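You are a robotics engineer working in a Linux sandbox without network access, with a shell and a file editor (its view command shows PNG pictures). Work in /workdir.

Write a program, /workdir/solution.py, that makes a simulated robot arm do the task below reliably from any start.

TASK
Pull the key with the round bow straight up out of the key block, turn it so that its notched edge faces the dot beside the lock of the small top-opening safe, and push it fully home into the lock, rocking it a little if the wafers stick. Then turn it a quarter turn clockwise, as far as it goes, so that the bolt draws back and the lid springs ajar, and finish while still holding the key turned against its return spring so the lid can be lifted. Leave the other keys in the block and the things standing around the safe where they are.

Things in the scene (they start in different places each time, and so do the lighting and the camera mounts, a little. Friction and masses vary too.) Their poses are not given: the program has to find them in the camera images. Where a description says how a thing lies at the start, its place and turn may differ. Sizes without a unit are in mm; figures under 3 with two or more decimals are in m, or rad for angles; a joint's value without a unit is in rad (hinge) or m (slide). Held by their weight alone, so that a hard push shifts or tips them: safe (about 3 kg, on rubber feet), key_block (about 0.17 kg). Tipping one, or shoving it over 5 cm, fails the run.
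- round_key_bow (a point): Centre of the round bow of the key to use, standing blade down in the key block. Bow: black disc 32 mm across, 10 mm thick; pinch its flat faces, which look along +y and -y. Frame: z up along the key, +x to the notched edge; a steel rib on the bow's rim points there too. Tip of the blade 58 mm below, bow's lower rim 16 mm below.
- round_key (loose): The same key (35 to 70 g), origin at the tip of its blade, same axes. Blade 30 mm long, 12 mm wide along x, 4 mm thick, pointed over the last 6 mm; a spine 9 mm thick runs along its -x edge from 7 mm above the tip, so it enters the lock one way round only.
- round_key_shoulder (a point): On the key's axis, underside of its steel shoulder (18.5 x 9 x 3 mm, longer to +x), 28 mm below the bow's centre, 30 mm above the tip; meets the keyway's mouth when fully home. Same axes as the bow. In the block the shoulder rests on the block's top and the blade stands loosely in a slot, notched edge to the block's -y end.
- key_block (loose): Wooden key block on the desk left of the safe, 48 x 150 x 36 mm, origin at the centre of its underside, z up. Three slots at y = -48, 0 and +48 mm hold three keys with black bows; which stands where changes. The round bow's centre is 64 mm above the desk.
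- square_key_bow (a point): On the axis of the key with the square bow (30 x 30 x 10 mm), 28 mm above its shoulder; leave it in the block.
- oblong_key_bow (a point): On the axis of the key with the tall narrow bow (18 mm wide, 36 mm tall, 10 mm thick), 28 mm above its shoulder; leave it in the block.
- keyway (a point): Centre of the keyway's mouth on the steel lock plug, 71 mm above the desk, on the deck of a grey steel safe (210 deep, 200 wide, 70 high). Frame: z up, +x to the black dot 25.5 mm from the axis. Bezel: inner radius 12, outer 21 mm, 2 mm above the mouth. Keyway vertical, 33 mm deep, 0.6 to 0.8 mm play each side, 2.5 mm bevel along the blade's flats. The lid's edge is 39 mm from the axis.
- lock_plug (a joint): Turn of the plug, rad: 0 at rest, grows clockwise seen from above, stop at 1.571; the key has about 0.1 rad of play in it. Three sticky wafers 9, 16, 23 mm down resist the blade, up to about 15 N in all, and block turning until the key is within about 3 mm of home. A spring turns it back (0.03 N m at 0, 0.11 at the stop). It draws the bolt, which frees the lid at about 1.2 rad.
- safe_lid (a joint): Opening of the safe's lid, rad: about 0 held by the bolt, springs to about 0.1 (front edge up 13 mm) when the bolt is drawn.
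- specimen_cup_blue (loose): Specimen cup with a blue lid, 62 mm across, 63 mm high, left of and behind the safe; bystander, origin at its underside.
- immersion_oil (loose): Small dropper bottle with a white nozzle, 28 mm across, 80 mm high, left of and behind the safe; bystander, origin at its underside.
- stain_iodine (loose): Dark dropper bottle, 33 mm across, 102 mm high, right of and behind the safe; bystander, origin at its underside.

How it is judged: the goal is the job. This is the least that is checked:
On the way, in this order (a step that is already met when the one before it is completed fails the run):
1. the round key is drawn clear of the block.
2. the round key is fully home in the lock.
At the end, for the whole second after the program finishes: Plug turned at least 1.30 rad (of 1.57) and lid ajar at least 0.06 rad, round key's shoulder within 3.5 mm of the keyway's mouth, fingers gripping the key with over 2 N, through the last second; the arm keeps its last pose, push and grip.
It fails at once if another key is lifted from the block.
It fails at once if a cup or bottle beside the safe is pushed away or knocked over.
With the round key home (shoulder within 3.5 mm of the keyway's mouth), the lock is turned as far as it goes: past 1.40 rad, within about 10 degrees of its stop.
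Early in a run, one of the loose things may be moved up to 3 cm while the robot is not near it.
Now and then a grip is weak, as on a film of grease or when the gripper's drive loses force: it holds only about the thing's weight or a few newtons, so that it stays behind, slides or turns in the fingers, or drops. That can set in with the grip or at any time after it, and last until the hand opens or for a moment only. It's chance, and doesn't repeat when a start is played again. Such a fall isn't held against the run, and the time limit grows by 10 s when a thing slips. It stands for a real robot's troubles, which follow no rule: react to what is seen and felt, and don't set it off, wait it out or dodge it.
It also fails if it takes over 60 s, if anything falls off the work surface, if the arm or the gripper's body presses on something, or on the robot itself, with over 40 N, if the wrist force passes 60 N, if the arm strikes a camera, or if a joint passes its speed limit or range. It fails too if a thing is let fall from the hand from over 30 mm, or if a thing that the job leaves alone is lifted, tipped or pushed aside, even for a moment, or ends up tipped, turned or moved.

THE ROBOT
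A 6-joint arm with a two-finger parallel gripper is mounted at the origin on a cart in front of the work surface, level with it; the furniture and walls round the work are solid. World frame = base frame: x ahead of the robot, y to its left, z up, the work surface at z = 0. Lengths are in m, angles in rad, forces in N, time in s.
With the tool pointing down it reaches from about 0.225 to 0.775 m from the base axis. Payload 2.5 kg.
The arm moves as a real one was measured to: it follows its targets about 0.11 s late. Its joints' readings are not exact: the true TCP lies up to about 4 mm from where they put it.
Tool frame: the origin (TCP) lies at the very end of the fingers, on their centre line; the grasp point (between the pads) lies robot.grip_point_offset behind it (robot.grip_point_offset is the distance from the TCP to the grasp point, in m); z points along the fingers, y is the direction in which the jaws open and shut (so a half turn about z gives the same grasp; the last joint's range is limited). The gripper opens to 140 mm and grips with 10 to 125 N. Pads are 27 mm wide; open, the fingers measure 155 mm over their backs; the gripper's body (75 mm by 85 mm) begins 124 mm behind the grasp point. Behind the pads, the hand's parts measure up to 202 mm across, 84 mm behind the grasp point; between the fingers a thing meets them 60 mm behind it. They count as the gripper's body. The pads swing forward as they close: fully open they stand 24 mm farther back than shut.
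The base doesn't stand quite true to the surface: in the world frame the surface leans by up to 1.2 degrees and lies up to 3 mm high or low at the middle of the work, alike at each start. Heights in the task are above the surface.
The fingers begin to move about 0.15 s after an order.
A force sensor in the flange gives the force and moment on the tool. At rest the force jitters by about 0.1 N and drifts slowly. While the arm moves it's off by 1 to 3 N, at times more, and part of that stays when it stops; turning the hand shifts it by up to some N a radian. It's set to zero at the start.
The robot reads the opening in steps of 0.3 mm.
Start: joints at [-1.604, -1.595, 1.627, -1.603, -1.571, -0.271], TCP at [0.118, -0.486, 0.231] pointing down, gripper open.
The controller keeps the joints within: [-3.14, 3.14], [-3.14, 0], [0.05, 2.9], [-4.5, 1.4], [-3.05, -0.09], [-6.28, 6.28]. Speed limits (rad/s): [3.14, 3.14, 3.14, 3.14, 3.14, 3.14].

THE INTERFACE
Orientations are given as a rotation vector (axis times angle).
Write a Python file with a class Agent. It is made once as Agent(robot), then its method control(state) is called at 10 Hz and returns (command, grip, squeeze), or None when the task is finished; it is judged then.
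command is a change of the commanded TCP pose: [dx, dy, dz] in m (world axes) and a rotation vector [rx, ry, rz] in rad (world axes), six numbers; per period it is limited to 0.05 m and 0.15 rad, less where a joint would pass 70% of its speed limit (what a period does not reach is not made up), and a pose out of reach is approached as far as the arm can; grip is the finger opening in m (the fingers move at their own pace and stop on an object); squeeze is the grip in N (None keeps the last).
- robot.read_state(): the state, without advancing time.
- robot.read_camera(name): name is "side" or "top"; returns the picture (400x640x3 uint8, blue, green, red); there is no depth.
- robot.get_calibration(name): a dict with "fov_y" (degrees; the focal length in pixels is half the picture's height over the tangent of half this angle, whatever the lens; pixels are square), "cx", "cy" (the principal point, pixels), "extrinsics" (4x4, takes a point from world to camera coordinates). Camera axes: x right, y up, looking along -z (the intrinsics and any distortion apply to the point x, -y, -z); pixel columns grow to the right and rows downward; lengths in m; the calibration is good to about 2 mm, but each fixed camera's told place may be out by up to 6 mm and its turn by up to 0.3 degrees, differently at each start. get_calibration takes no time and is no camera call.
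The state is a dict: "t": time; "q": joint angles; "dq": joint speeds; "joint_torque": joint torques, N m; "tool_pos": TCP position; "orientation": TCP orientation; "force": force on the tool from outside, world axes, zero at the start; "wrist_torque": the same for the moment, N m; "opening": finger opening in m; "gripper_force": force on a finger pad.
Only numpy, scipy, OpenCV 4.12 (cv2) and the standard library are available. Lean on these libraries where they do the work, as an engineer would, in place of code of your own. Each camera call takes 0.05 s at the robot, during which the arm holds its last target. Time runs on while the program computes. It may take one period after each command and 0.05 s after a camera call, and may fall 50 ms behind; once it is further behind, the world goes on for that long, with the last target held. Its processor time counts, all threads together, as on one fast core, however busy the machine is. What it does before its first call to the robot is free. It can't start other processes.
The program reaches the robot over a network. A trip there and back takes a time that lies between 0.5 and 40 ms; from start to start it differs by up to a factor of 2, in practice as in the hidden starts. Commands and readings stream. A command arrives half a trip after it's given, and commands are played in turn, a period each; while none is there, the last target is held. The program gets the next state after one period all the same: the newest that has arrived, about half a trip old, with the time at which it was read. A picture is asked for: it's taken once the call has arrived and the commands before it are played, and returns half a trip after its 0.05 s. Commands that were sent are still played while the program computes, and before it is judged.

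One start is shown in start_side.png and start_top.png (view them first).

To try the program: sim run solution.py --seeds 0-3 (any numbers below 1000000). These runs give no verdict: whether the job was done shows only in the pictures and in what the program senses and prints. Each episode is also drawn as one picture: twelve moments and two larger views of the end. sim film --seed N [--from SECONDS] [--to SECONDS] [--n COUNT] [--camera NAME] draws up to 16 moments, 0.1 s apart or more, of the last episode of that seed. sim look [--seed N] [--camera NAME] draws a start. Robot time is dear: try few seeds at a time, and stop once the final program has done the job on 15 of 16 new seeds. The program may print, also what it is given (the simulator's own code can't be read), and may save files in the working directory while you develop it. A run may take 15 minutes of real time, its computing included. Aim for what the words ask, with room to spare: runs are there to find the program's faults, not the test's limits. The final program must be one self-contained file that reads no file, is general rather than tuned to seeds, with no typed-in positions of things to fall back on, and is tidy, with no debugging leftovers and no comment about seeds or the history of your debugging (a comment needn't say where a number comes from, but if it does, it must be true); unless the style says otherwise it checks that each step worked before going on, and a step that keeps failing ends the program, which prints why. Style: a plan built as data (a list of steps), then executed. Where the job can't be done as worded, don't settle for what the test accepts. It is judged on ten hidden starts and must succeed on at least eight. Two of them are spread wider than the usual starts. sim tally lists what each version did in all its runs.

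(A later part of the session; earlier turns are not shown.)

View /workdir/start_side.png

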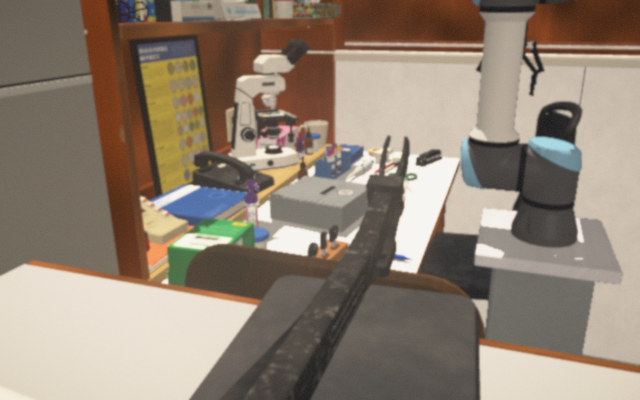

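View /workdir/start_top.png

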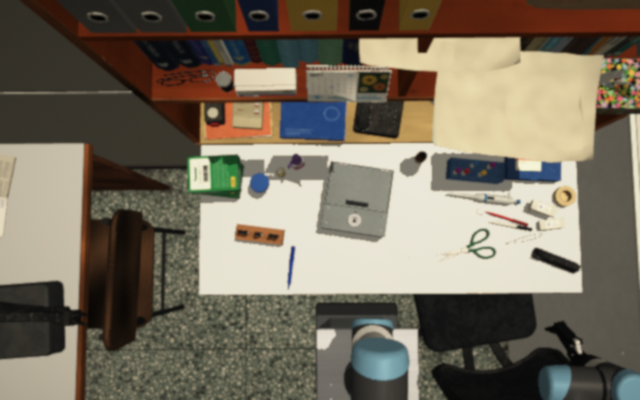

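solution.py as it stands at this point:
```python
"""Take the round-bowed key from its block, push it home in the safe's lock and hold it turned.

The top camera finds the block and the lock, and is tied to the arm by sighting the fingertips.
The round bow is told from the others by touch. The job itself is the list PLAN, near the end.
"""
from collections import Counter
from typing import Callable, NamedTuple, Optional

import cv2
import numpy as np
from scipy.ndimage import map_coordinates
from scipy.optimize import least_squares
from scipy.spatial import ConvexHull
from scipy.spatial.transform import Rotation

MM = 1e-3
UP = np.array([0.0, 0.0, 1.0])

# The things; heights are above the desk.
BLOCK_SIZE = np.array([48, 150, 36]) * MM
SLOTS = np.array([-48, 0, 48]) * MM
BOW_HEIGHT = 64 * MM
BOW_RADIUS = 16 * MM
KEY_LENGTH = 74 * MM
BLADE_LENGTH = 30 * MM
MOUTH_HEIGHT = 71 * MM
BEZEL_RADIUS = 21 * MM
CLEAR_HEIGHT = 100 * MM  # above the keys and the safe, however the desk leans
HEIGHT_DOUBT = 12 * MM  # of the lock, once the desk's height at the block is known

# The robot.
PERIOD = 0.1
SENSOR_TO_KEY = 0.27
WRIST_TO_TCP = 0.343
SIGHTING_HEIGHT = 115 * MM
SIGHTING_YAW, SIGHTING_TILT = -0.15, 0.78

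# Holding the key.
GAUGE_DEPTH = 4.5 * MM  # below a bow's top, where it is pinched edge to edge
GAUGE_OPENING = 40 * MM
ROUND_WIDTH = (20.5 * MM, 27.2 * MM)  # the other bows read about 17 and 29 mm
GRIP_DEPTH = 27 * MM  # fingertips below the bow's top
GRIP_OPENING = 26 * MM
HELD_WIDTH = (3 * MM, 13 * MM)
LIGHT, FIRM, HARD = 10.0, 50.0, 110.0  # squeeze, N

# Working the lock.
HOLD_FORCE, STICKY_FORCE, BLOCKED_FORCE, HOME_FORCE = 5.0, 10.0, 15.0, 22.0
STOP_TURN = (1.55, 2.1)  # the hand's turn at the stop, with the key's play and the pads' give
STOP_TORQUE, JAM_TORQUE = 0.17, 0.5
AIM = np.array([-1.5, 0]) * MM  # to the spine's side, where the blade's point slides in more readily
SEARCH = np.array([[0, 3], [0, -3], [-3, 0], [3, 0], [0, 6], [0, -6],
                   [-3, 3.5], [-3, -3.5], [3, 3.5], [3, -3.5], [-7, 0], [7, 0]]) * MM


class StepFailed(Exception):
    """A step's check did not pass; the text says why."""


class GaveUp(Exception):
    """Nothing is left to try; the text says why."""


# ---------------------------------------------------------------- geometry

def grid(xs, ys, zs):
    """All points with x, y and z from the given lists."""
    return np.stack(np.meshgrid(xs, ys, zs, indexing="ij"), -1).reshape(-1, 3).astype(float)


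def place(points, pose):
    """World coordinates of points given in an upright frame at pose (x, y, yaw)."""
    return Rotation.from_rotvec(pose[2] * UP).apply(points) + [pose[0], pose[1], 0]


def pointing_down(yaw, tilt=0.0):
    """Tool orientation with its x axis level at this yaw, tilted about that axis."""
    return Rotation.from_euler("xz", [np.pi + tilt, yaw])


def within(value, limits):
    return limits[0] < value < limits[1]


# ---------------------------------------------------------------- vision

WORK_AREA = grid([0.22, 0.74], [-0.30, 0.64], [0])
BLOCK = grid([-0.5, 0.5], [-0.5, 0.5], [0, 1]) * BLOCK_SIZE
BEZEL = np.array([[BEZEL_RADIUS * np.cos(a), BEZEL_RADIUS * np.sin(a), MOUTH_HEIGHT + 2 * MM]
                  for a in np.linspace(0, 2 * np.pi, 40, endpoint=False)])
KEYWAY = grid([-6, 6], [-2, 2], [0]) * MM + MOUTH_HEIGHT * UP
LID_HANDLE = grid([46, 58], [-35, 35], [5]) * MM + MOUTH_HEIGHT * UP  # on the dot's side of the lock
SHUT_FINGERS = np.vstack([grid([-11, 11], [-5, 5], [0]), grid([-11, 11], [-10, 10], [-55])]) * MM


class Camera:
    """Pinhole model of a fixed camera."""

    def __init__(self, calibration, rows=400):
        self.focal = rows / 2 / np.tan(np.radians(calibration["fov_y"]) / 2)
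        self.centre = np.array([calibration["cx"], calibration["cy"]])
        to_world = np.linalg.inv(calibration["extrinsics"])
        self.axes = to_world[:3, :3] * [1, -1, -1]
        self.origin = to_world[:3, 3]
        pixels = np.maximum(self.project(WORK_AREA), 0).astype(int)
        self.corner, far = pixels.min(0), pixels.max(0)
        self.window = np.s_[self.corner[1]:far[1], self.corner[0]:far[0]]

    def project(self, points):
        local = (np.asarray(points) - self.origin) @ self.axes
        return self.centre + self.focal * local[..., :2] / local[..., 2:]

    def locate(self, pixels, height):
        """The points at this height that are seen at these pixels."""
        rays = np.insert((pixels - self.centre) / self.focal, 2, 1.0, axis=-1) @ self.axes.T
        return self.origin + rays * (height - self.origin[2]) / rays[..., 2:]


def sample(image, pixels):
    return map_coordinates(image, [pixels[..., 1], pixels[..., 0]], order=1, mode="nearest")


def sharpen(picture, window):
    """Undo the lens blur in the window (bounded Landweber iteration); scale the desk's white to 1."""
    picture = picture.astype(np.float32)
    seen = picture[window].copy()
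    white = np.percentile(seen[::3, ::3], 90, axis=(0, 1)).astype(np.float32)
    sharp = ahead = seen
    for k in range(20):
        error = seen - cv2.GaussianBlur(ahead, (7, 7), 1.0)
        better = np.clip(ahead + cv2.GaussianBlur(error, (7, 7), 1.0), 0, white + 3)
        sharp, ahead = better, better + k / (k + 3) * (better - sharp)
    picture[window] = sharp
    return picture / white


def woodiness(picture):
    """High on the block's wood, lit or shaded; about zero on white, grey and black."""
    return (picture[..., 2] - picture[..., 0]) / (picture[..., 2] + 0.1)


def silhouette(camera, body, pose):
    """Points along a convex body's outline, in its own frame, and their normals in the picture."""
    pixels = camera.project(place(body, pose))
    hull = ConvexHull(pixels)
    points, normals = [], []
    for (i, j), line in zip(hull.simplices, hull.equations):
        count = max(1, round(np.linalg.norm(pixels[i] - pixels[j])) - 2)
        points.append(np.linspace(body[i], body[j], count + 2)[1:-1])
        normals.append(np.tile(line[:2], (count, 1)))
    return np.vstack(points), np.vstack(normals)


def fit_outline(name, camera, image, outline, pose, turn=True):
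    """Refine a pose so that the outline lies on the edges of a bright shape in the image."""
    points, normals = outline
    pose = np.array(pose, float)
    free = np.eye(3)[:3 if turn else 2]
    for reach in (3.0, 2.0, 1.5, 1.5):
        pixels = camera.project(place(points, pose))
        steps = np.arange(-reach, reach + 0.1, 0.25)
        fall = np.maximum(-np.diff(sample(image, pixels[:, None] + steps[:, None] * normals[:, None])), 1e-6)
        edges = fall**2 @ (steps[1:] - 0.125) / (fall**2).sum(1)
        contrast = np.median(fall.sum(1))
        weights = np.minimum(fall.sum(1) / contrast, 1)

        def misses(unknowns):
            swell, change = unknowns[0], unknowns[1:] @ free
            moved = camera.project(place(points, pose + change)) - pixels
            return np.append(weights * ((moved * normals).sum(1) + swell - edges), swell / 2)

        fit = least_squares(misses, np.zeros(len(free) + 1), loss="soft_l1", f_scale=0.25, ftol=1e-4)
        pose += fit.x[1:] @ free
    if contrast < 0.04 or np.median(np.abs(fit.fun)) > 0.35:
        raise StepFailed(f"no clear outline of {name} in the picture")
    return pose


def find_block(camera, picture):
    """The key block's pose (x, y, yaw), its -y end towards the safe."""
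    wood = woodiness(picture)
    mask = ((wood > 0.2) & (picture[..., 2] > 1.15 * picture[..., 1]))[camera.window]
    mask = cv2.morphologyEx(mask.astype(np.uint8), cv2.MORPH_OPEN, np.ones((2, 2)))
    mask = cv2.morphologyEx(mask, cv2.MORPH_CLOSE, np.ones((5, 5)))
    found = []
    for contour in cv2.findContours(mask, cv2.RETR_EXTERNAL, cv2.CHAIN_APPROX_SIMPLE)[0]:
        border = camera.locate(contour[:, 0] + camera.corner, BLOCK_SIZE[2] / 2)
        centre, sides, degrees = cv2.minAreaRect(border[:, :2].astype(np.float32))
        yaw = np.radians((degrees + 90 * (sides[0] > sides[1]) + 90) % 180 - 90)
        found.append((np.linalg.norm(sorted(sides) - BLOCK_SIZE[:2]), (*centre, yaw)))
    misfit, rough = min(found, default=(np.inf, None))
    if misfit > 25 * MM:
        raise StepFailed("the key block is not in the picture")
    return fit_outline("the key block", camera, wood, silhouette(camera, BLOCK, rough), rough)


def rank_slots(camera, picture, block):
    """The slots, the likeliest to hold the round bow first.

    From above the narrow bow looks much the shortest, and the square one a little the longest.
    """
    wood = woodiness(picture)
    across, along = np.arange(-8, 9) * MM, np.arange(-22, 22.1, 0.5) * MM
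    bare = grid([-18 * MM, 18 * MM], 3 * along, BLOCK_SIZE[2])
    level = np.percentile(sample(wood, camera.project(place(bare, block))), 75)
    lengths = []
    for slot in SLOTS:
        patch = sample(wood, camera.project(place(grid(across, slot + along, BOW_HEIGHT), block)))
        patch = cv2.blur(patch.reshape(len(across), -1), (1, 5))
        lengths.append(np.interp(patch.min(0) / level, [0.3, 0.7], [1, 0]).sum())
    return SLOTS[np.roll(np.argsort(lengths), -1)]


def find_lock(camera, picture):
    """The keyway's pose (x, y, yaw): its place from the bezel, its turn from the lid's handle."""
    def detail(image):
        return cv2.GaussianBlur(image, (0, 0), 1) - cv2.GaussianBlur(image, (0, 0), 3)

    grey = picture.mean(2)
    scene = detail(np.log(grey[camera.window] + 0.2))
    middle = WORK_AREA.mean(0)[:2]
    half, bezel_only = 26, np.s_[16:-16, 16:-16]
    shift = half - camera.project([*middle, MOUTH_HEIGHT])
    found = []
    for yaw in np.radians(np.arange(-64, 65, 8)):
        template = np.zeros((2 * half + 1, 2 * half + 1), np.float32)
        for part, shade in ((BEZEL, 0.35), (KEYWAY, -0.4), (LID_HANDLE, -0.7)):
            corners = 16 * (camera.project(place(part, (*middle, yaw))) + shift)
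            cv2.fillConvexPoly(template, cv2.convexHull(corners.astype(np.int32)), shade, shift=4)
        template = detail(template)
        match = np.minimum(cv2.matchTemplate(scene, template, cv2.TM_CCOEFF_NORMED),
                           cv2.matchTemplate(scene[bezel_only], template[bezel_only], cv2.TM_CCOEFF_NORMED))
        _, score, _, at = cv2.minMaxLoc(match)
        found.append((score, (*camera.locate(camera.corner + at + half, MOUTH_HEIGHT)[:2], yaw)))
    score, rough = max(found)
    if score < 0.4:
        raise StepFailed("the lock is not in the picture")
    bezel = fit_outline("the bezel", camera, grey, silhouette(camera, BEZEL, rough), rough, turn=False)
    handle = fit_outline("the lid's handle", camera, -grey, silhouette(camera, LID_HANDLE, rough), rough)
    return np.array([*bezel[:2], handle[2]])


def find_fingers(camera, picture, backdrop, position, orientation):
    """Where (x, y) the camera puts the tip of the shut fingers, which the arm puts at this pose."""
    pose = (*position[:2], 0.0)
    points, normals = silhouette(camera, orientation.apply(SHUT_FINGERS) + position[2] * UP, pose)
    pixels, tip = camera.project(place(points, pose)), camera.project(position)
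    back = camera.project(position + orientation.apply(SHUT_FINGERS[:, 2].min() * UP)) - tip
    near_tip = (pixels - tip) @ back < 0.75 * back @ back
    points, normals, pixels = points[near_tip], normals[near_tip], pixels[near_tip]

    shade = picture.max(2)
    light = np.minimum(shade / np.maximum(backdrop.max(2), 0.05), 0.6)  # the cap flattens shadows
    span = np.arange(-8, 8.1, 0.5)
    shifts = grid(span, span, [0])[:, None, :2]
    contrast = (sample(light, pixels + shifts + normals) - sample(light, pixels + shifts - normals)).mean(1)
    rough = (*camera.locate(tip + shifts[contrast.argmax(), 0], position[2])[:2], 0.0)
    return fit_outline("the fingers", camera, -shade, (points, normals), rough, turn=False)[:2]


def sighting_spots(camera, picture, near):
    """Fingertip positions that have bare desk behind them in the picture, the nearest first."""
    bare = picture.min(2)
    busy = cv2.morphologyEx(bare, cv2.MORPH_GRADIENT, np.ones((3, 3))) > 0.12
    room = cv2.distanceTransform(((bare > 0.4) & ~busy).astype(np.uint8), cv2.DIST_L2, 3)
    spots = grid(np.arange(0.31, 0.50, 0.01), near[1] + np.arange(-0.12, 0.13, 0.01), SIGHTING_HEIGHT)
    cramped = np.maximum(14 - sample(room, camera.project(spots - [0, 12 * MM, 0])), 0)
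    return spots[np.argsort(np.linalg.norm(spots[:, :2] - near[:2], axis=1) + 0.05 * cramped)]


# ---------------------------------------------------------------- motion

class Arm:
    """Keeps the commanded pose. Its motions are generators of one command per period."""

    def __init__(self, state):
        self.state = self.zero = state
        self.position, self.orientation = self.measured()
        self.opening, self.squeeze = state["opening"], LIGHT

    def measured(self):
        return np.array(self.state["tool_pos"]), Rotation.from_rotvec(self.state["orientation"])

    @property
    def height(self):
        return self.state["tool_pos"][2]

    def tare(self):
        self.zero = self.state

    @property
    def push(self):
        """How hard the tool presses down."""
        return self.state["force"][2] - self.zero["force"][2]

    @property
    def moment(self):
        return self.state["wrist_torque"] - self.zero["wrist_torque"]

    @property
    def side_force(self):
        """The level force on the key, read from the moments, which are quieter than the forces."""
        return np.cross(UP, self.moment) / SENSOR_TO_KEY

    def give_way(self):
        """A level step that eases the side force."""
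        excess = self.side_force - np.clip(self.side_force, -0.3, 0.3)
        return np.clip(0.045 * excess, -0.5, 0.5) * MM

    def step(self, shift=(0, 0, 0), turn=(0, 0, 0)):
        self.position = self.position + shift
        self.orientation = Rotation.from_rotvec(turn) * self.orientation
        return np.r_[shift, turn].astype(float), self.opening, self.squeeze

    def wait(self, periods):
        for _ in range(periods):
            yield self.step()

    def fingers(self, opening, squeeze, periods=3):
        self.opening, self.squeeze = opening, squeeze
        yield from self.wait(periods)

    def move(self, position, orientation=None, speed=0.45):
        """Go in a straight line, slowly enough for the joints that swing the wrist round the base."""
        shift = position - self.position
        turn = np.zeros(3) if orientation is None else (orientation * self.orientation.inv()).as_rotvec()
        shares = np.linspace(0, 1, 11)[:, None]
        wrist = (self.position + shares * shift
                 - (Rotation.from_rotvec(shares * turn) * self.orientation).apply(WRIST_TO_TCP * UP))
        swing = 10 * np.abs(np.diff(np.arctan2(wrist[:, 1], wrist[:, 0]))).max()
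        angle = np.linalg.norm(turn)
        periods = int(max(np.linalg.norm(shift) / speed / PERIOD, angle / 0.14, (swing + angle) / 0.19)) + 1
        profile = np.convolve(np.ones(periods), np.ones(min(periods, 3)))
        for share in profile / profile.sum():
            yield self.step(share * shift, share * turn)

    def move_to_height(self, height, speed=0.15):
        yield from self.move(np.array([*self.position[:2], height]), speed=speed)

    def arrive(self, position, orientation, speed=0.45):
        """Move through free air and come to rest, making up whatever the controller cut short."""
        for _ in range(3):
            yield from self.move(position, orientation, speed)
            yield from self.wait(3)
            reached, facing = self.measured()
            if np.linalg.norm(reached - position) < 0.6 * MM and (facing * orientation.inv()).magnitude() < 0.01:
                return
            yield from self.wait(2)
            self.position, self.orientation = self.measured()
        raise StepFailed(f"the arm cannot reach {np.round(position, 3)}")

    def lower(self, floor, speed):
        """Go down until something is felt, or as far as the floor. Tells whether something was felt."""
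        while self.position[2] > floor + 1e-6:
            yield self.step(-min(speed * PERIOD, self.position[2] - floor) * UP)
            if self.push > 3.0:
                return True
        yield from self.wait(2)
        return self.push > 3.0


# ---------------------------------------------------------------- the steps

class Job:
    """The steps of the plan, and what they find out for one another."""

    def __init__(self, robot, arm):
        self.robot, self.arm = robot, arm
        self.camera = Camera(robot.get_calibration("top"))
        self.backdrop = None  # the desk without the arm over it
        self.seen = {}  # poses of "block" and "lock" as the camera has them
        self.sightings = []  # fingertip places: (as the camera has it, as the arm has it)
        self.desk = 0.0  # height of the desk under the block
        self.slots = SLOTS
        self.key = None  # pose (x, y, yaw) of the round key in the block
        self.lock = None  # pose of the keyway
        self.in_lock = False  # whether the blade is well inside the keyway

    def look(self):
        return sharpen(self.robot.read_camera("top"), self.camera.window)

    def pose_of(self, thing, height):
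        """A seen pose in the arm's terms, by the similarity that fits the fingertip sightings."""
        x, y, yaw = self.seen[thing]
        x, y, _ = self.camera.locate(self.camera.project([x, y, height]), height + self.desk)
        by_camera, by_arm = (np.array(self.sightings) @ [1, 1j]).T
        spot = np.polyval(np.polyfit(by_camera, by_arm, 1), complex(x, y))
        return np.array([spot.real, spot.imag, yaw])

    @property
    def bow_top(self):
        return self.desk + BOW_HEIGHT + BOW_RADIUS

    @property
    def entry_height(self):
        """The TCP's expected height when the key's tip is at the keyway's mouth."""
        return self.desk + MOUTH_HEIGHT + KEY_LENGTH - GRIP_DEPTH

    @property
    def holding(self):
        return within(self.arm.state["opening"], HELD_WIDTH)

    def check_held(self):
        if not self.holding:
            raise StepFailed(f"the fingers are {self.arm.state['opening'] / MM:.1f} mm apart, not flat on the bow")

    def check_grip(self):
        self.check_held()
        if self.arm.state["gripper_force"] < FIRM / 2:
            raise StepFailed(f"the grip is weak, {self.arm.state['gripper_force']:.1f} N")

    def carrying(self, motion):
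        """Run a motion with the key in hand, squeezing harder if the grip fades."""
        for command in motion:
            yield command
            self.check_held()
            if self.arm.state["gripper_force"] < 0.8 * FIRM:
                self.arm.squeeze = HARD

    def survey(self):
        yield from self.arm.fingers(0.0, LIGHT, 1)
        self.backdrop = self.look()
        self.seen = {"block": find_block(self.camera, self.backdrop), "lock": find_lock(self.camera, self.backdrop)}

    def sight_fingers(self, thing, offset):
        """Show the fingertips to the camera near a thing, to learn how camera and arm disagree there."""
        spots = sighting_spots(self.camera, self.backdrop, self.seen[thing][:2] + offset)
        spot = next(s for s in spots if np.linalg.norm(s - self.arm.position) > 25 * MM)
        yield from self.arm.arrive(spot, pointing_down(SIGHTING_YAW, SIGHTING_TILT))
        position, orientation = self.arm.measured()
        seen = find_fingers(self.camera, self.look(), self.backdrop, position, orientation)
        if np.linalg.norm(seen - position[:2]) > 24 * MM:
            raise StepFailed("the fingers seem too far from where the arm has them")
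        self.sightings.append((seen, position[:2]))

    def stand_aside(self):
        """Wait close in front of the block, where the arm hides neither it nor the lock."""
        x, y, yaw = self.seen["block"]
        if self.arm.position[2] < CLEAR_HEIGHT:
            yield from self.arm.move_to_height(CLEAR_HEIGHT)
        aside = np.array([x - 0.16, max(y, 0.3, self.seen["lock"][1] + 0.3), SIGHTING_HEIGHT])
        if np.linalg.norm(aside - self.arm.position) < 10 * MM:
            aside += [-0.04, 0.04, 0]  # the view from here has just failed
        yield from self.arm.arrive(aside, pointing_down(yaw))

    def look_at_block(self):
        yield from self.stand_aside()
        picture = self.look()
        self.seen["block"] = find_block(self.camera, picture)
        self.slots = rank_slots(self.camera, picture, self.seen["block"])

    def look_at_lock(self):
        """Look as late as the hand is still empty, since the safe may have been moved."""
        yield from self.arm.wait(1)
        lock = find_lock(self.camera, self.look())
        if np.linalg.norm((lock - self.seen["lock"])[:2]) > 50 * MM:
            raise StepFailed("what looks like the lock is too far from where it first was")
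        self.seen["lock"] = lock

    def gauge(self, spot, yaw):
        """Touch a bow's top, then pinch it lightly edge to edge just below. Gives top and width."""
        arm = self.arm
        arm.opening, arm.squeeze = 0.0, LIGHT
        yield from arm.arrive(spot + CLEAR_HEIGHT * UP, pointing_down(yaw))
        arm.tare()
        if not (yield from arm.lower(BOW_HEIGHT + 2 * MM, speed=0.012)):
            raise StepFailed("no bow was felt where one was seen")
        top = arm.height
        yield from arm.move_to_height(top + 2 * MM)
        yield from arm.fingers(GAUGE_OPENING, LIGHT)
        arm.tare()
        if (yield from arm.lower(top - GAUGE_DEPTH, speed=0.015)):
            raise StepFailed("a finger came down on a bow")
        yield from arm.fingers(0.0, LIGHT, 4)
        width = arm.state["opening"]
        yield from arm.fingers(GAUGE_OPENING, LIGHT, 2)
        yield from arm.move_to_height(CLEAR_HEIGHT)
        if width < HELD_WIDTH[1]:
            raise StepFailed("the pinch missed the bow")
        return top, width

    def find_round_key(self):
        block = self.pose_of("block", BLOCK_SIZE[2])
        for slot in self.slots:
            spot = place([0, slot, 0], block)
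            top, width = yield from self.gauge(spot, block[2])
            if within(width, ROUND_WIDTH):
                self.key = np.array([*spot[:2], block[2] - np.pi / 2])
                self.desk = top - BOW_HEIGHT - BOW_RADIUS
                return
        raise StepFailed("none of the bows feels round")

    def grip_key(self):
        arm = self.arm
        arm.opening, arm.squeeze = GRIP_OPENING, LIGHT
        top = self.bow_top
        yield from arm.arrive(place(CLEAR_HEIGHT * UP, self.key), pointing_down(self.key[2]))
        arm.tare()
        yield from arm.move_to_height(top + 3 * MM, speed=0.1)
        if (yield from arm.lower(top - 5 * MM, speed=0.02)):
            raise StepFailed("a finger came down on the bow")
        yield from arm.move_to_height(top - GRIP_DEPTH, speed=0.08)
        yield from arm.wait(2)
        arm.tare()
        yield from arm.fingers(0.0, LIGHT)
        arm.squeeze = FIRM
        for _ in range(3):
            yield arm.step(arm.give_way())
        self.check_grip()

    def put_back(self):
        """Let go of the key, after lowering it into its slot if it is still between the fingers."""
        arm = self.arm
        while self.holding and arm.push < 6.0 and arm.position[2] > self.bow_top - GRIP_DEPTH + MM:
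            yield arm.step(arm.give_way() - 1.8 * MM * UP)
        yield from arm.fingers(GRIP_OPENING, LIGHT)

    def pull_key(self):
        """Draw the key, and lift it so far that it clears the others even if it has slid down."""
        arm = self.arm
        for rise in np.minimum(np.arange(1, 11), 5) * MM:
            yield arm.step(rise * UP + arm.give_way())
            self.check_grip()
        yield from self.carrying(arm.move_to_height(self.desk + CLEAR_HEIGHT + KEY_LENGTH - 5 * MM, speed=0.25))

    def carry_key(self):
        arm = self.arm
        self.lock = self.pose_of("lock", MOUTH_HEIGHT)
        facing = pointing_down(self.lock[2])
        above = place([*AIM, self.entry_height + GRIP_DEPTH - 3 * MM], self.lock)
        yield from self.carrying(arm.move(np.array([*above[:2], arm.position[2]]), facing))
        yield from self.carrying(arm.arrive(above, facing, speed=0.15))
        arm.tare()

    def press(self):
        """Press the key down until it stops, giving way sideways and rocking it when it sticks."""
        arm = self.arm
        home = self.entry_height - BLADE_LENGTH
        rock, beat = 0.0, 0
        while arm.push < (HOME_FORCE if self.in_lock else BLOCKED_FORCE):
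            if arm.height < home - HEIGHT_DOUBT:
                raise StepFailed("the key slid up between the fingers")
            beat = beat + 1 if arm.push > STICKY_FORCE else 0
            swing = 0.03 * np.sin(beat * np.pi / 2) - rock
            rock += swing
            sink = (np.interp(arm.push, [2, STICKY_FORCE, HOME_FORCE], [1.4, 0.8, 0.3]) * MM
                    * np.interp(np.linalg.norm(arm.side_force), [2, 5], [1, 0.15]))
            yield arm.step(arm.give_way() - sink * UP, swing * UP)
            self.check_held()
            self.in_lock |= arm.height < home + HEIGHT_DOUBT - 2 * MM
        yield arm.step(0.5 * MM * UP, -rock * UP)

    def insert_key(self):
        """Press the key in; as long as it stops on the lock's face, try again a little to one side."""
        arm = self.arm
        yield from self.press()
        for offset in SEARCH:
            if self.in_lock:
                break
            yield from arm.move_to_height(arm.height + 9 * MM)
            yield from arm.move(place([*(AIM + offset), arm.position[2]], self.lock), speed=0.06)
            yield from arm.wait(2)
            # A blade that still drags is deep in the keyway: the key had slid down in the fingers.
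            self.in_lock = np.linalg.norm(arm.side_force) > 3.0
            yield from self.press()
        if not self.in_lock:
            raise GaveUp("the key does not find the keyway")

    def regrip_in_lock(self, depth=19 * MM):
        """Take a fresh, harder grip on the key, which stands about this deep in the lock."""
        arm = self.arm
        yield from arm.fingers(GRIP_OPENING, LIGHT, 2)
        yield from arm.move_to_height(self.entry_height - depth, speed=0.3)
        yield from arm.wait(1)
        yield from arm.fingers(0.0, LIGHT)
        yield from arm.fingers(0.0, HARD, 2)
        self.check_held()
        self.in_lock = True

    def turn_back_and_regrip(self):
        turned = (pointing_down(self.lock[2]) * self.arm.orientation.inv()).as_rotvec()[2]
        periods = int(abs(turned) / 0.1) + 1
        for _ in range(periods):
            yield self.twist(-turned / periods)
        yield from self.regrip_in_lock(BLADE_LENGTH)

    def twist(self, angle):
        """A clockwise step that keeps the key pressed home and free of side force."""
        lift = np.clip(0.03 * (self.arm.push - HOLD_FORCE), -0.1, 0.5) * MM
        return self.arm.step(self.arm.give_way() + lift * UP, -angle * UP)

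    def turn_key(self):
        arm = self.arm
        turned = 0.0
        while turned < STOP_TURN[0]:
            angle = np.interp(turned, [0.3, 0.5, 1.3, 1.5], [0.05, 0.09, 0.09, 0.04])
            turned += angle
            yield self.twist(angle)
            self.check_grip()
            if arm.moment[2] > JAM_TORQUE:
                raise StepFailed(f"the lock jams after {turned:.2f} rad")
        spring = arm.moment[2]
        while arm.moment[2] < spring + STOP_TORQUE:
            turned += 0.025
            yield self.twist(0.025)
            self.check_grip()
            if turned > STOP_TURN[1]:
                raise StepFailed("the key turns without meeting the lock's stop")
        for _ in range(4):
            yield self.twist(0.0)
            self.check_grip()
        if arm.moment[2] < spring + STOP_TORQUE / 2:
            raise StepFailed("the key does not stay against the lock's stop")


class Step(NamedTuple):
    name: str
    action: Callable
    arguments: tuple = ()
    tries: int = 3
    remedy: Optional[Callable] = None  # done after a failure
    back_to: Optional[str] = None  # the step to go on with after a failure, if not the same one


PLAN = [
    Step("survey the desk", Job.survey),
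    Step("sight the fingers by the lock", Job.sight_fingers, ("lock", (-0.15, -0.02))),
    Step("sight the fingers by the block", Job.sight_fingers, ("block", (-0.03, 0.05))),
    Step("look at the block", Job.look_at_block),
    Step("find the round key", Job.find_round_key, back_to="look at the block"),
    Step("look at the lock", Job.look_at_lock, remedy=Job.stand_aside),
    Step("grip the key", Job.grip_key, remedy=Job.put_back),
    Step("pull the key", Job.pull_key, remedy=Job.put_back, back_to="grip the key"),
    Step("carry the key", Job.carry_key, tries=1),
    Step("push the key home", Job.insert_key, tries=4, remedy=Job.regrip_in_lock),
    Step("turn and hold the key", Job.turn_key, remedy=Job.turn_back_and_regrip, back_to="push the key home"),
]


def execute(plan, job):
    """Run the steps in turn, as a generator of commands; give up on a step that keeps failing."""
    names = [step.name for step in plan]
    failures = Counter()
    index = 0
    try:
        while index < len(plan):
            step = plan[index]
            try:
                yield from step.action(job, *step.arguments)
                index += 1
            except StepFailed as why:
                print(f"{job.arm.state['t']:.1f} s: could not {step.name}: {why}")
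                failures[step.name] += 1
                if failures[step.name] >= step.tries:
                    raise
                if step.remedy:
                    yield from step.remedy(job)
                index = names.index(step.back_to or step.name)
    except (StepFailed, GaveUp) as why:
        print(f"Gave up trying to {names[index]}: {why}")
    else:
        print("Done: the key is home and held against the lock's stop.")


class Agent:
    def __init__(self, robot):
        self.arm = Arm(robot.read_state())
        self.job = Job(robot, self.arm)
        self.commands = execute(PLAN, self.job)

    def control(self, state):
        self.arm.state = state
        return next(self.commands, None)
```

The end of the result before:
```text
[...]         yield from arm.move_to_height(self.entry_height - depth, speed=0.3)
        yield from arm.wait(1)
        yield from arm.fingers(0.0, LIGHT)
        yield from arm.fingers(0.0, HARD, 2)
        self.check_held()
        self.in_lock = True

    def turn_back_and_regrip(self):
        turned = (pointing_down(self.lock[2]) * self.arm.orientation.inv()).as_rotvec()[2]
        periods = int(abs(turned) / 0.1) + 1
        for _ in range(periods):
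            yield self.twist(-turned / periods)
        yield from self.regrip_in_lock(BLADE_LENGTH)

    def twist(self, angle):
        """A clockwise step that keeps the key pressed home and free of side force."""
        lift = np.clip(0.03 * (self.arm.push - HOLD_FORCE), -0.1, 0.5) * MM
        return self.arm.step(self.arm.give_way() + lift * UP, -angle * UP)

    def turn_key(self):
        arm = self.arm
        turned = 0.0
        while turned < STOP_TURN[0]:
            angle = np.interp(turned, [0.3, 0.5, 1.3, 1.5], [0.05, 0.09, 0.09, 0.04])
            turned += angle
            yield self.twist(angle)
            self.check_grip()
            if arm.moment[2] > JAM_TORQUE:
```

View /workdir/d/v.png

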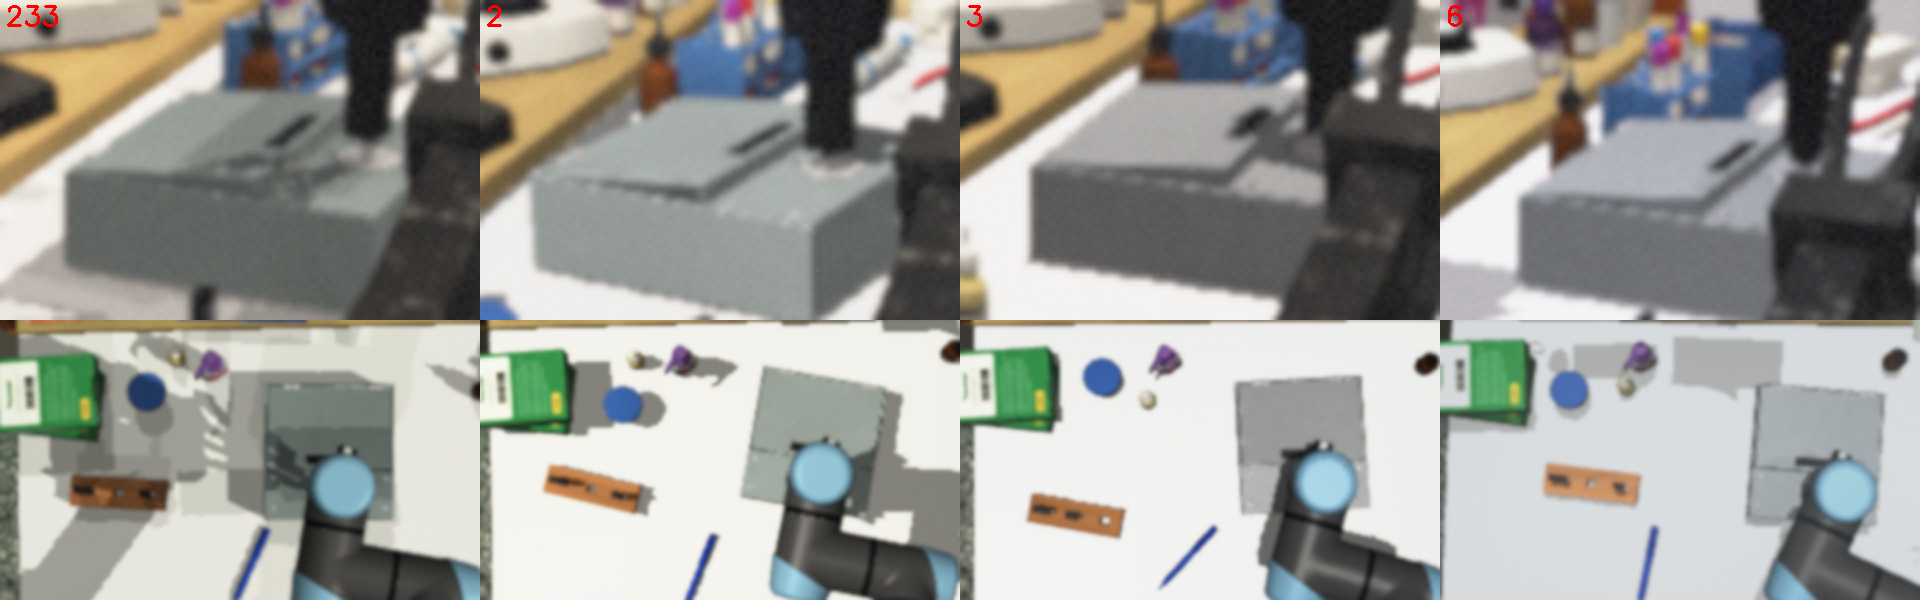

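```bash
cd /workdir; sed -i 's/Job.grip_key, remedy/Job.grip_key, tries=4, remedy/; s/Job.pull_key, remedy/Job.pull_key, tries=4, remedy/; s/"""Look as late as the hand is still empty, since/"""Look again just before taking the key, since/' solution.py
(sim run solution.py --seeds 5000-5007; sim run solution.py --seeds 5008-5015) | sed 's/(forces smoothed.*limit)//' | tee final.txt | grep -v 'printed:\|drawn'
python3 - <<'E'
import re,cv2,numpy as np
T=[]
for s,f in re.findall(r'seed (\d+) drawn, picture: (\S+)',open('/workdir/final.txt').read()):
    im=cv2.imread(f)
    a=cv2.resize(im[835:955,835:995],None,fx=3,fy=3,interpolation=2); b=cv2.resize(im[825:985,190:430],None,fx=2,fy=2,interpolation=2)
    t=np.vstack([a,b]); t=(255*(t/255)**.7).astype('u1'); cv2.putText(t,s,(5,25),0,.9,(0,0,255),2);T.append(t)
print(len(T))
for n,k in(('v',0),('w',8)): cv2.imwrite(f'/workdir/d/{n}.png',np.vstack([np.hstack(T[k:k+4]),np.hstack(T[k+4:k+8])]))
E
sim tally
```

View /workdir/d/v.png

View /workdir/d/w.png

```text
seed 5000: ran (28.72 s)
  peaks : {'wrist_N': 32.18, 'joint_speed': 0.58}
    Done: the key is home and held against the lock's stop.
seed 5001: ran (29.36 s, 0.05 s of it while the program computed)
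  peaks : {'wrist_N': 33.82, 'joint_speed': 0.67}
    Done: the key is home and held against the lock's stop.
seed 5002: ran (33.99 s, 0.06 s of it while the program computed)
  peaks : {'wrist_N': 35.58, 'joint_speed': 0.6}
    Done: the key is home and held against the lock's stop.
seed 5003: ran (33.45 s)
  peaks : {'wrist_N': 32.04, 'joint_speed': 0.6}
    Done: the key is home and held against the lock's stop.
seed 5004: ran (33.26 s)
  peaks : {'wrist_N': 26.61, 'joint_speed': 0.58}
    Done: the key is home and held against the lock's stop.
seed 5005: ran (34.3 s)
  peaks : {'wrist_N': 30.27, 'joint_speed': 0.6}
    Done: the key is home and held against the lock's stop.
seed 5006: ran (28.91 s)
  peaks : {'wrist_N': 35.62, 'joint_speed': 0.63}
    Done: the key is home and held against the lock's stop.
seed 5007: ran (34.93 s)
  peaks : {'wrist_N': 30.65, 'joint_speed': 0.7}
    Done: the key is home and held against the lock's stop.
8 run
seed 5008: ran (34.34 s)
  peaks : {'wrist_N': 32.04, 'joint_speed': 0.69}
    Done: the key is home and held against the lock's stop.
seed 5009: ran (33.52 s)
  peaks : {'wrist_N': 34.87, 'joint_speed': 0.55}
    Done: the key is home and held against the lock's stop.
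seed 5010: ran (29.12 s, 0.07 s of it while the program computed)
  peaks : {'wrist_N': 30.51, 'joint_speed': 0.6}
    Done: the key is home and held against the lock's stop.
seed 5011: ran (28.61 s, 0.05 s of it while the program computed)
  peaks : {'wrist_N': 32.73, 'joint_speed': 0.64}
    Done: the key is home and held against the lock's stop.
seed 5012: ran (28.94 s)
  peaks : {'wrist_N': 30.84, 'joint_speed': 0.61}
    Done: the key is home and held against the lock's stop.
seed 5013: ran (37.23 s, 0.07 s of it while the program computed)
  peaks : {'wrist_N': 28.76, 'joint_speed': 0.58}
    19.9 s: could not grip the key: the grip is weak, 3.3 N
    Done: the key is home and held against the lock's stop.
seed 5014: ran (28.81 s)
  peaks : {'wrist_N': 35.75, 'joint_speed': 0.66}
    Done: the key is home and held against the lock's stop.
seed 5015: ran (33.5 s, 0.05 s of it while the program computed)
  peaks : {'wrist_N': 29.68, 'joint_speed': 0.6}
    Done: the key is home and held against the lock's stop.
8 run
16
versions 1-3: 17 runs
version 4, probe2.py: 1 runs, on seeds 9; peak wrist force 1 N, highest fall 0 mm, largest shift of a thing to be left alone 0 mm
version 5, exp.py: 1 runs, on seeds 3; peak wrist force 19 N, highest fall 0 mm, largest shift of a thing to be left alone 1 mm
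version 6, exp.py: 1 runs, on seeds 3; peak wrist force 2 N, highest fall 0 mm, largest shift of a thing to be left alone 0 mm
version 7, exp.py: 1 runs, on seeds 3; peak wrist force 11 N, highest fall 0 mm, largest shift of a thing to be left alone 0 mm
version 8, dev.py: 6 runs, on seeds 0-5; peak wrist force 36 N, highest fall 0 mm, largest shift of a thing to be left alone 0 mm
version 9, dev.py: 1 runs, on seeds 1; peak wrist force 30 N, highest fall 0 mm, largest shift of a thing to be left alone 0 mm
version 10, dev.py: 10 runs, on seeds 6-15; peak wrist force 34 N, highest fall 0 mm, largest shift of a thing to be left alone 1 mm
version 11, dev.py: 1 runs, on seeds 2; peak wrist force 30 N, highest fall 0 mm, largest shift of a thing to be left alone 1 mm
version 12, dev.py: 1 runs, on seeds 3; peak wrist force 32 N, highest fall 0 mm, largest shift of a thing to be left alone 1 mm
version 13, dev.py: 1 runs, on seeds 6; peak wrist force 34 N, highest fall 0 mm, largest shift of a thing to be left alone 0 mm
version 14, dev.py: 1 runs, on seeds 233; peak wrist force 32 N, highest fall 0 mm, largest shift of a thing to be left alone 1 mm
version 15, solution.py as it stands: 16 runs, on seeds 5000-5015; peak wrist force 36 N, highest fall 0 mm, largest shift of a thing to be left alone 1 mm
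```

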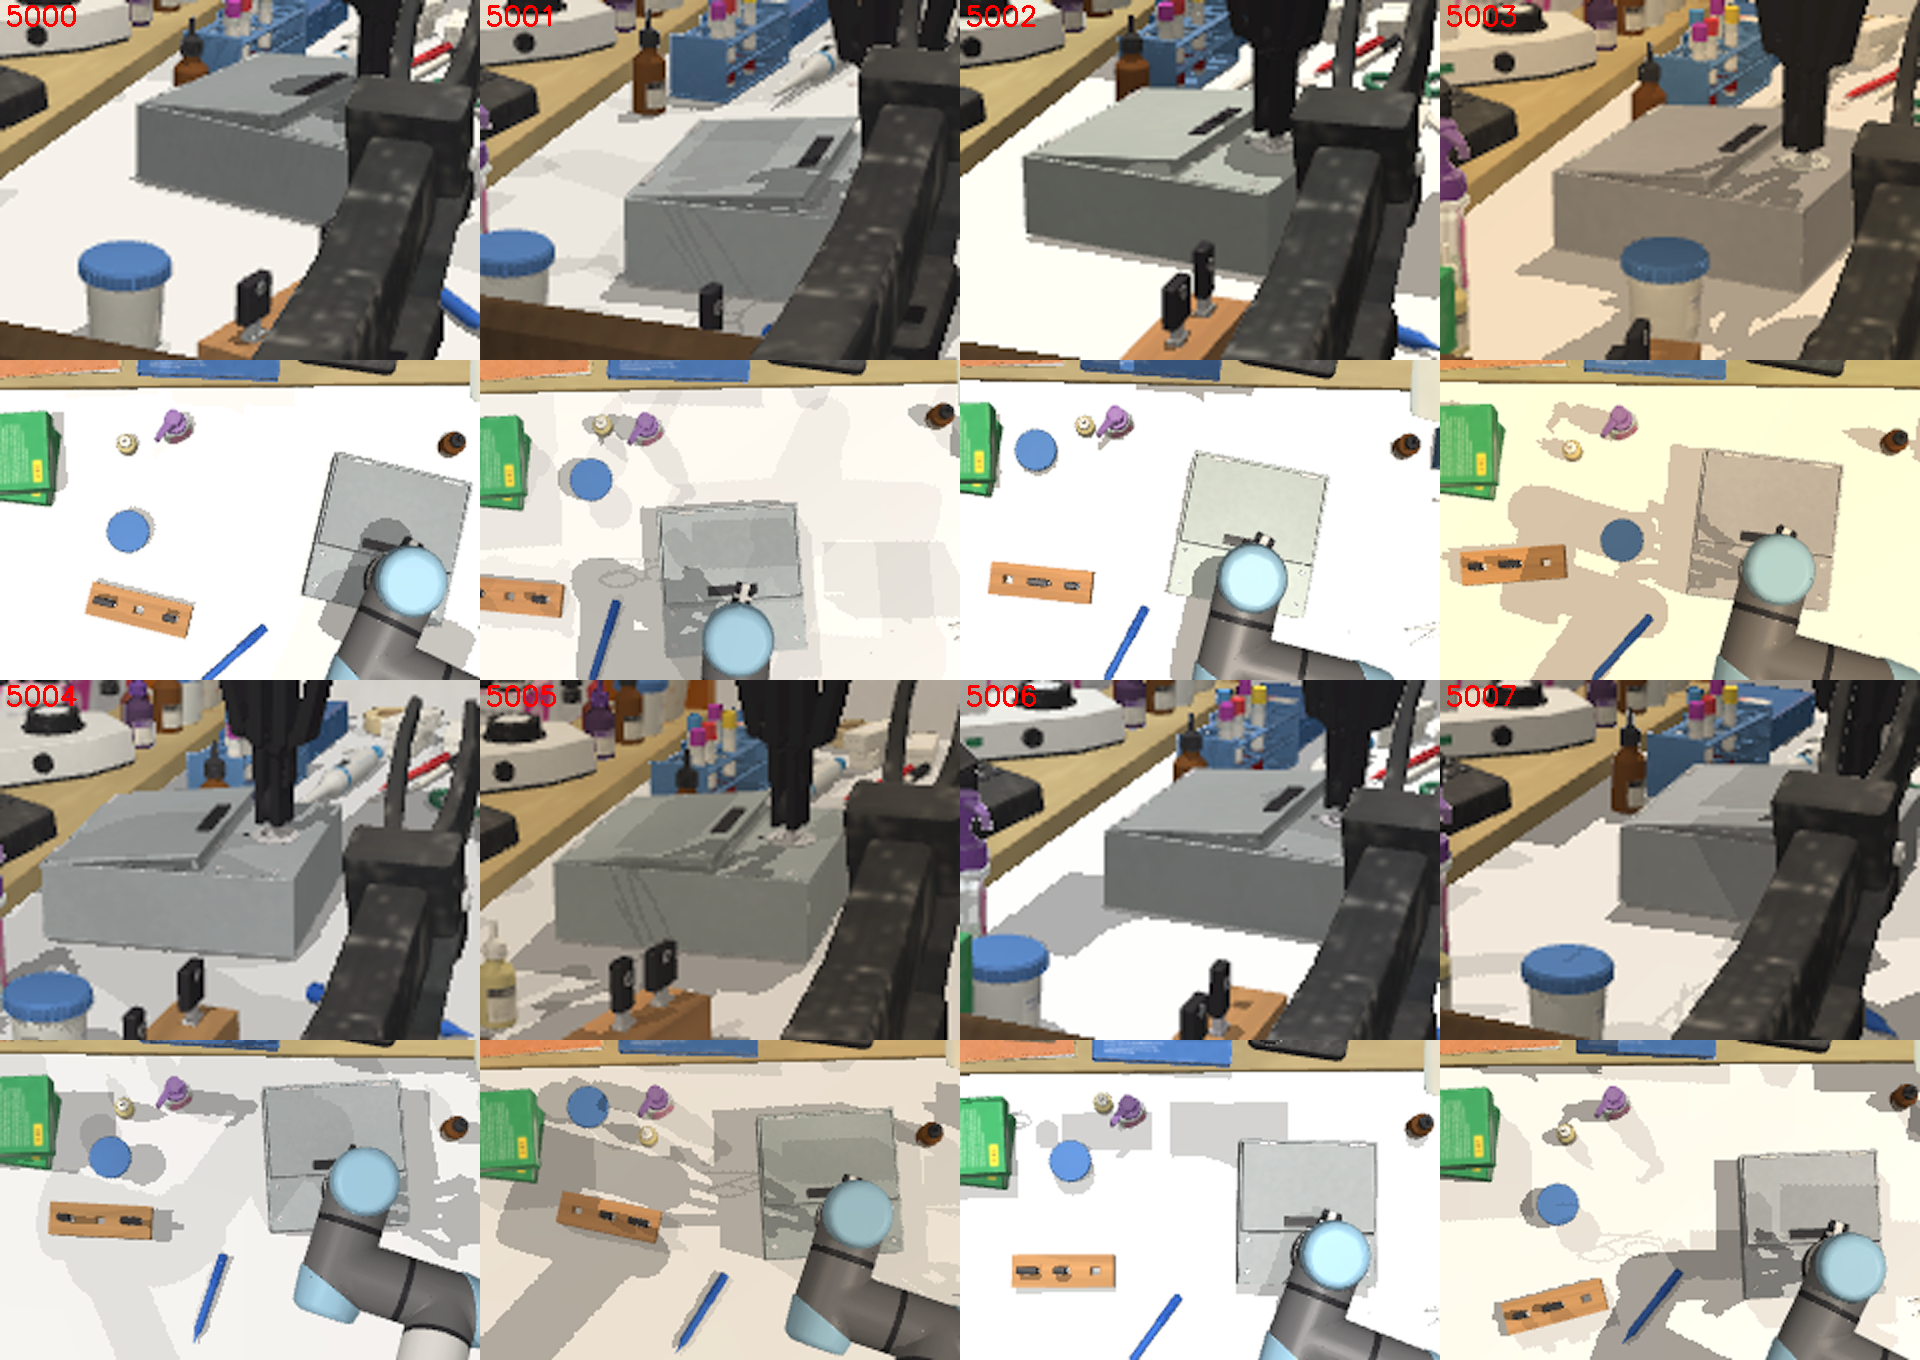

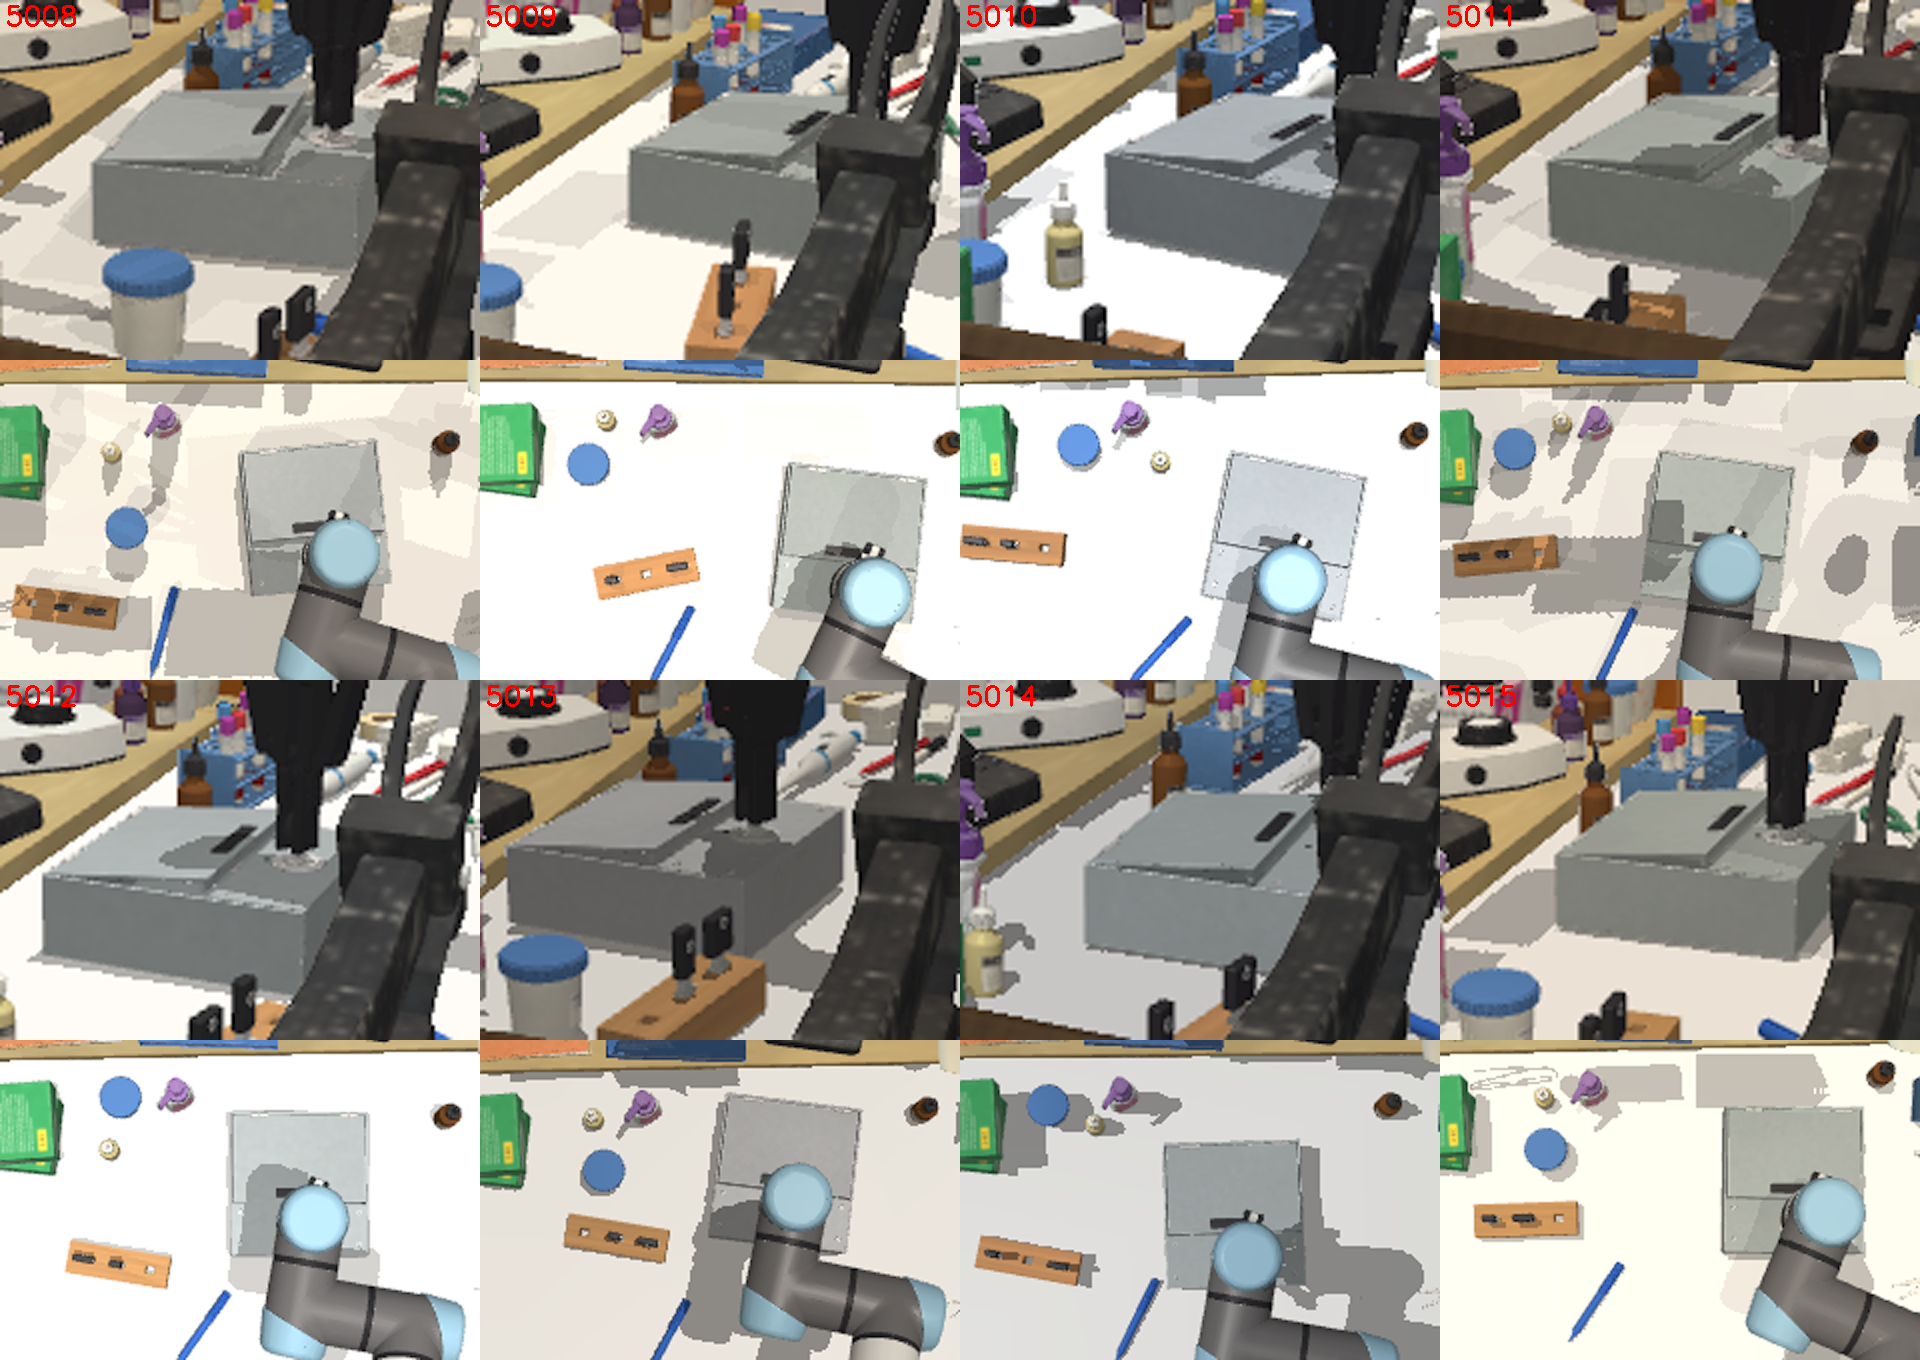

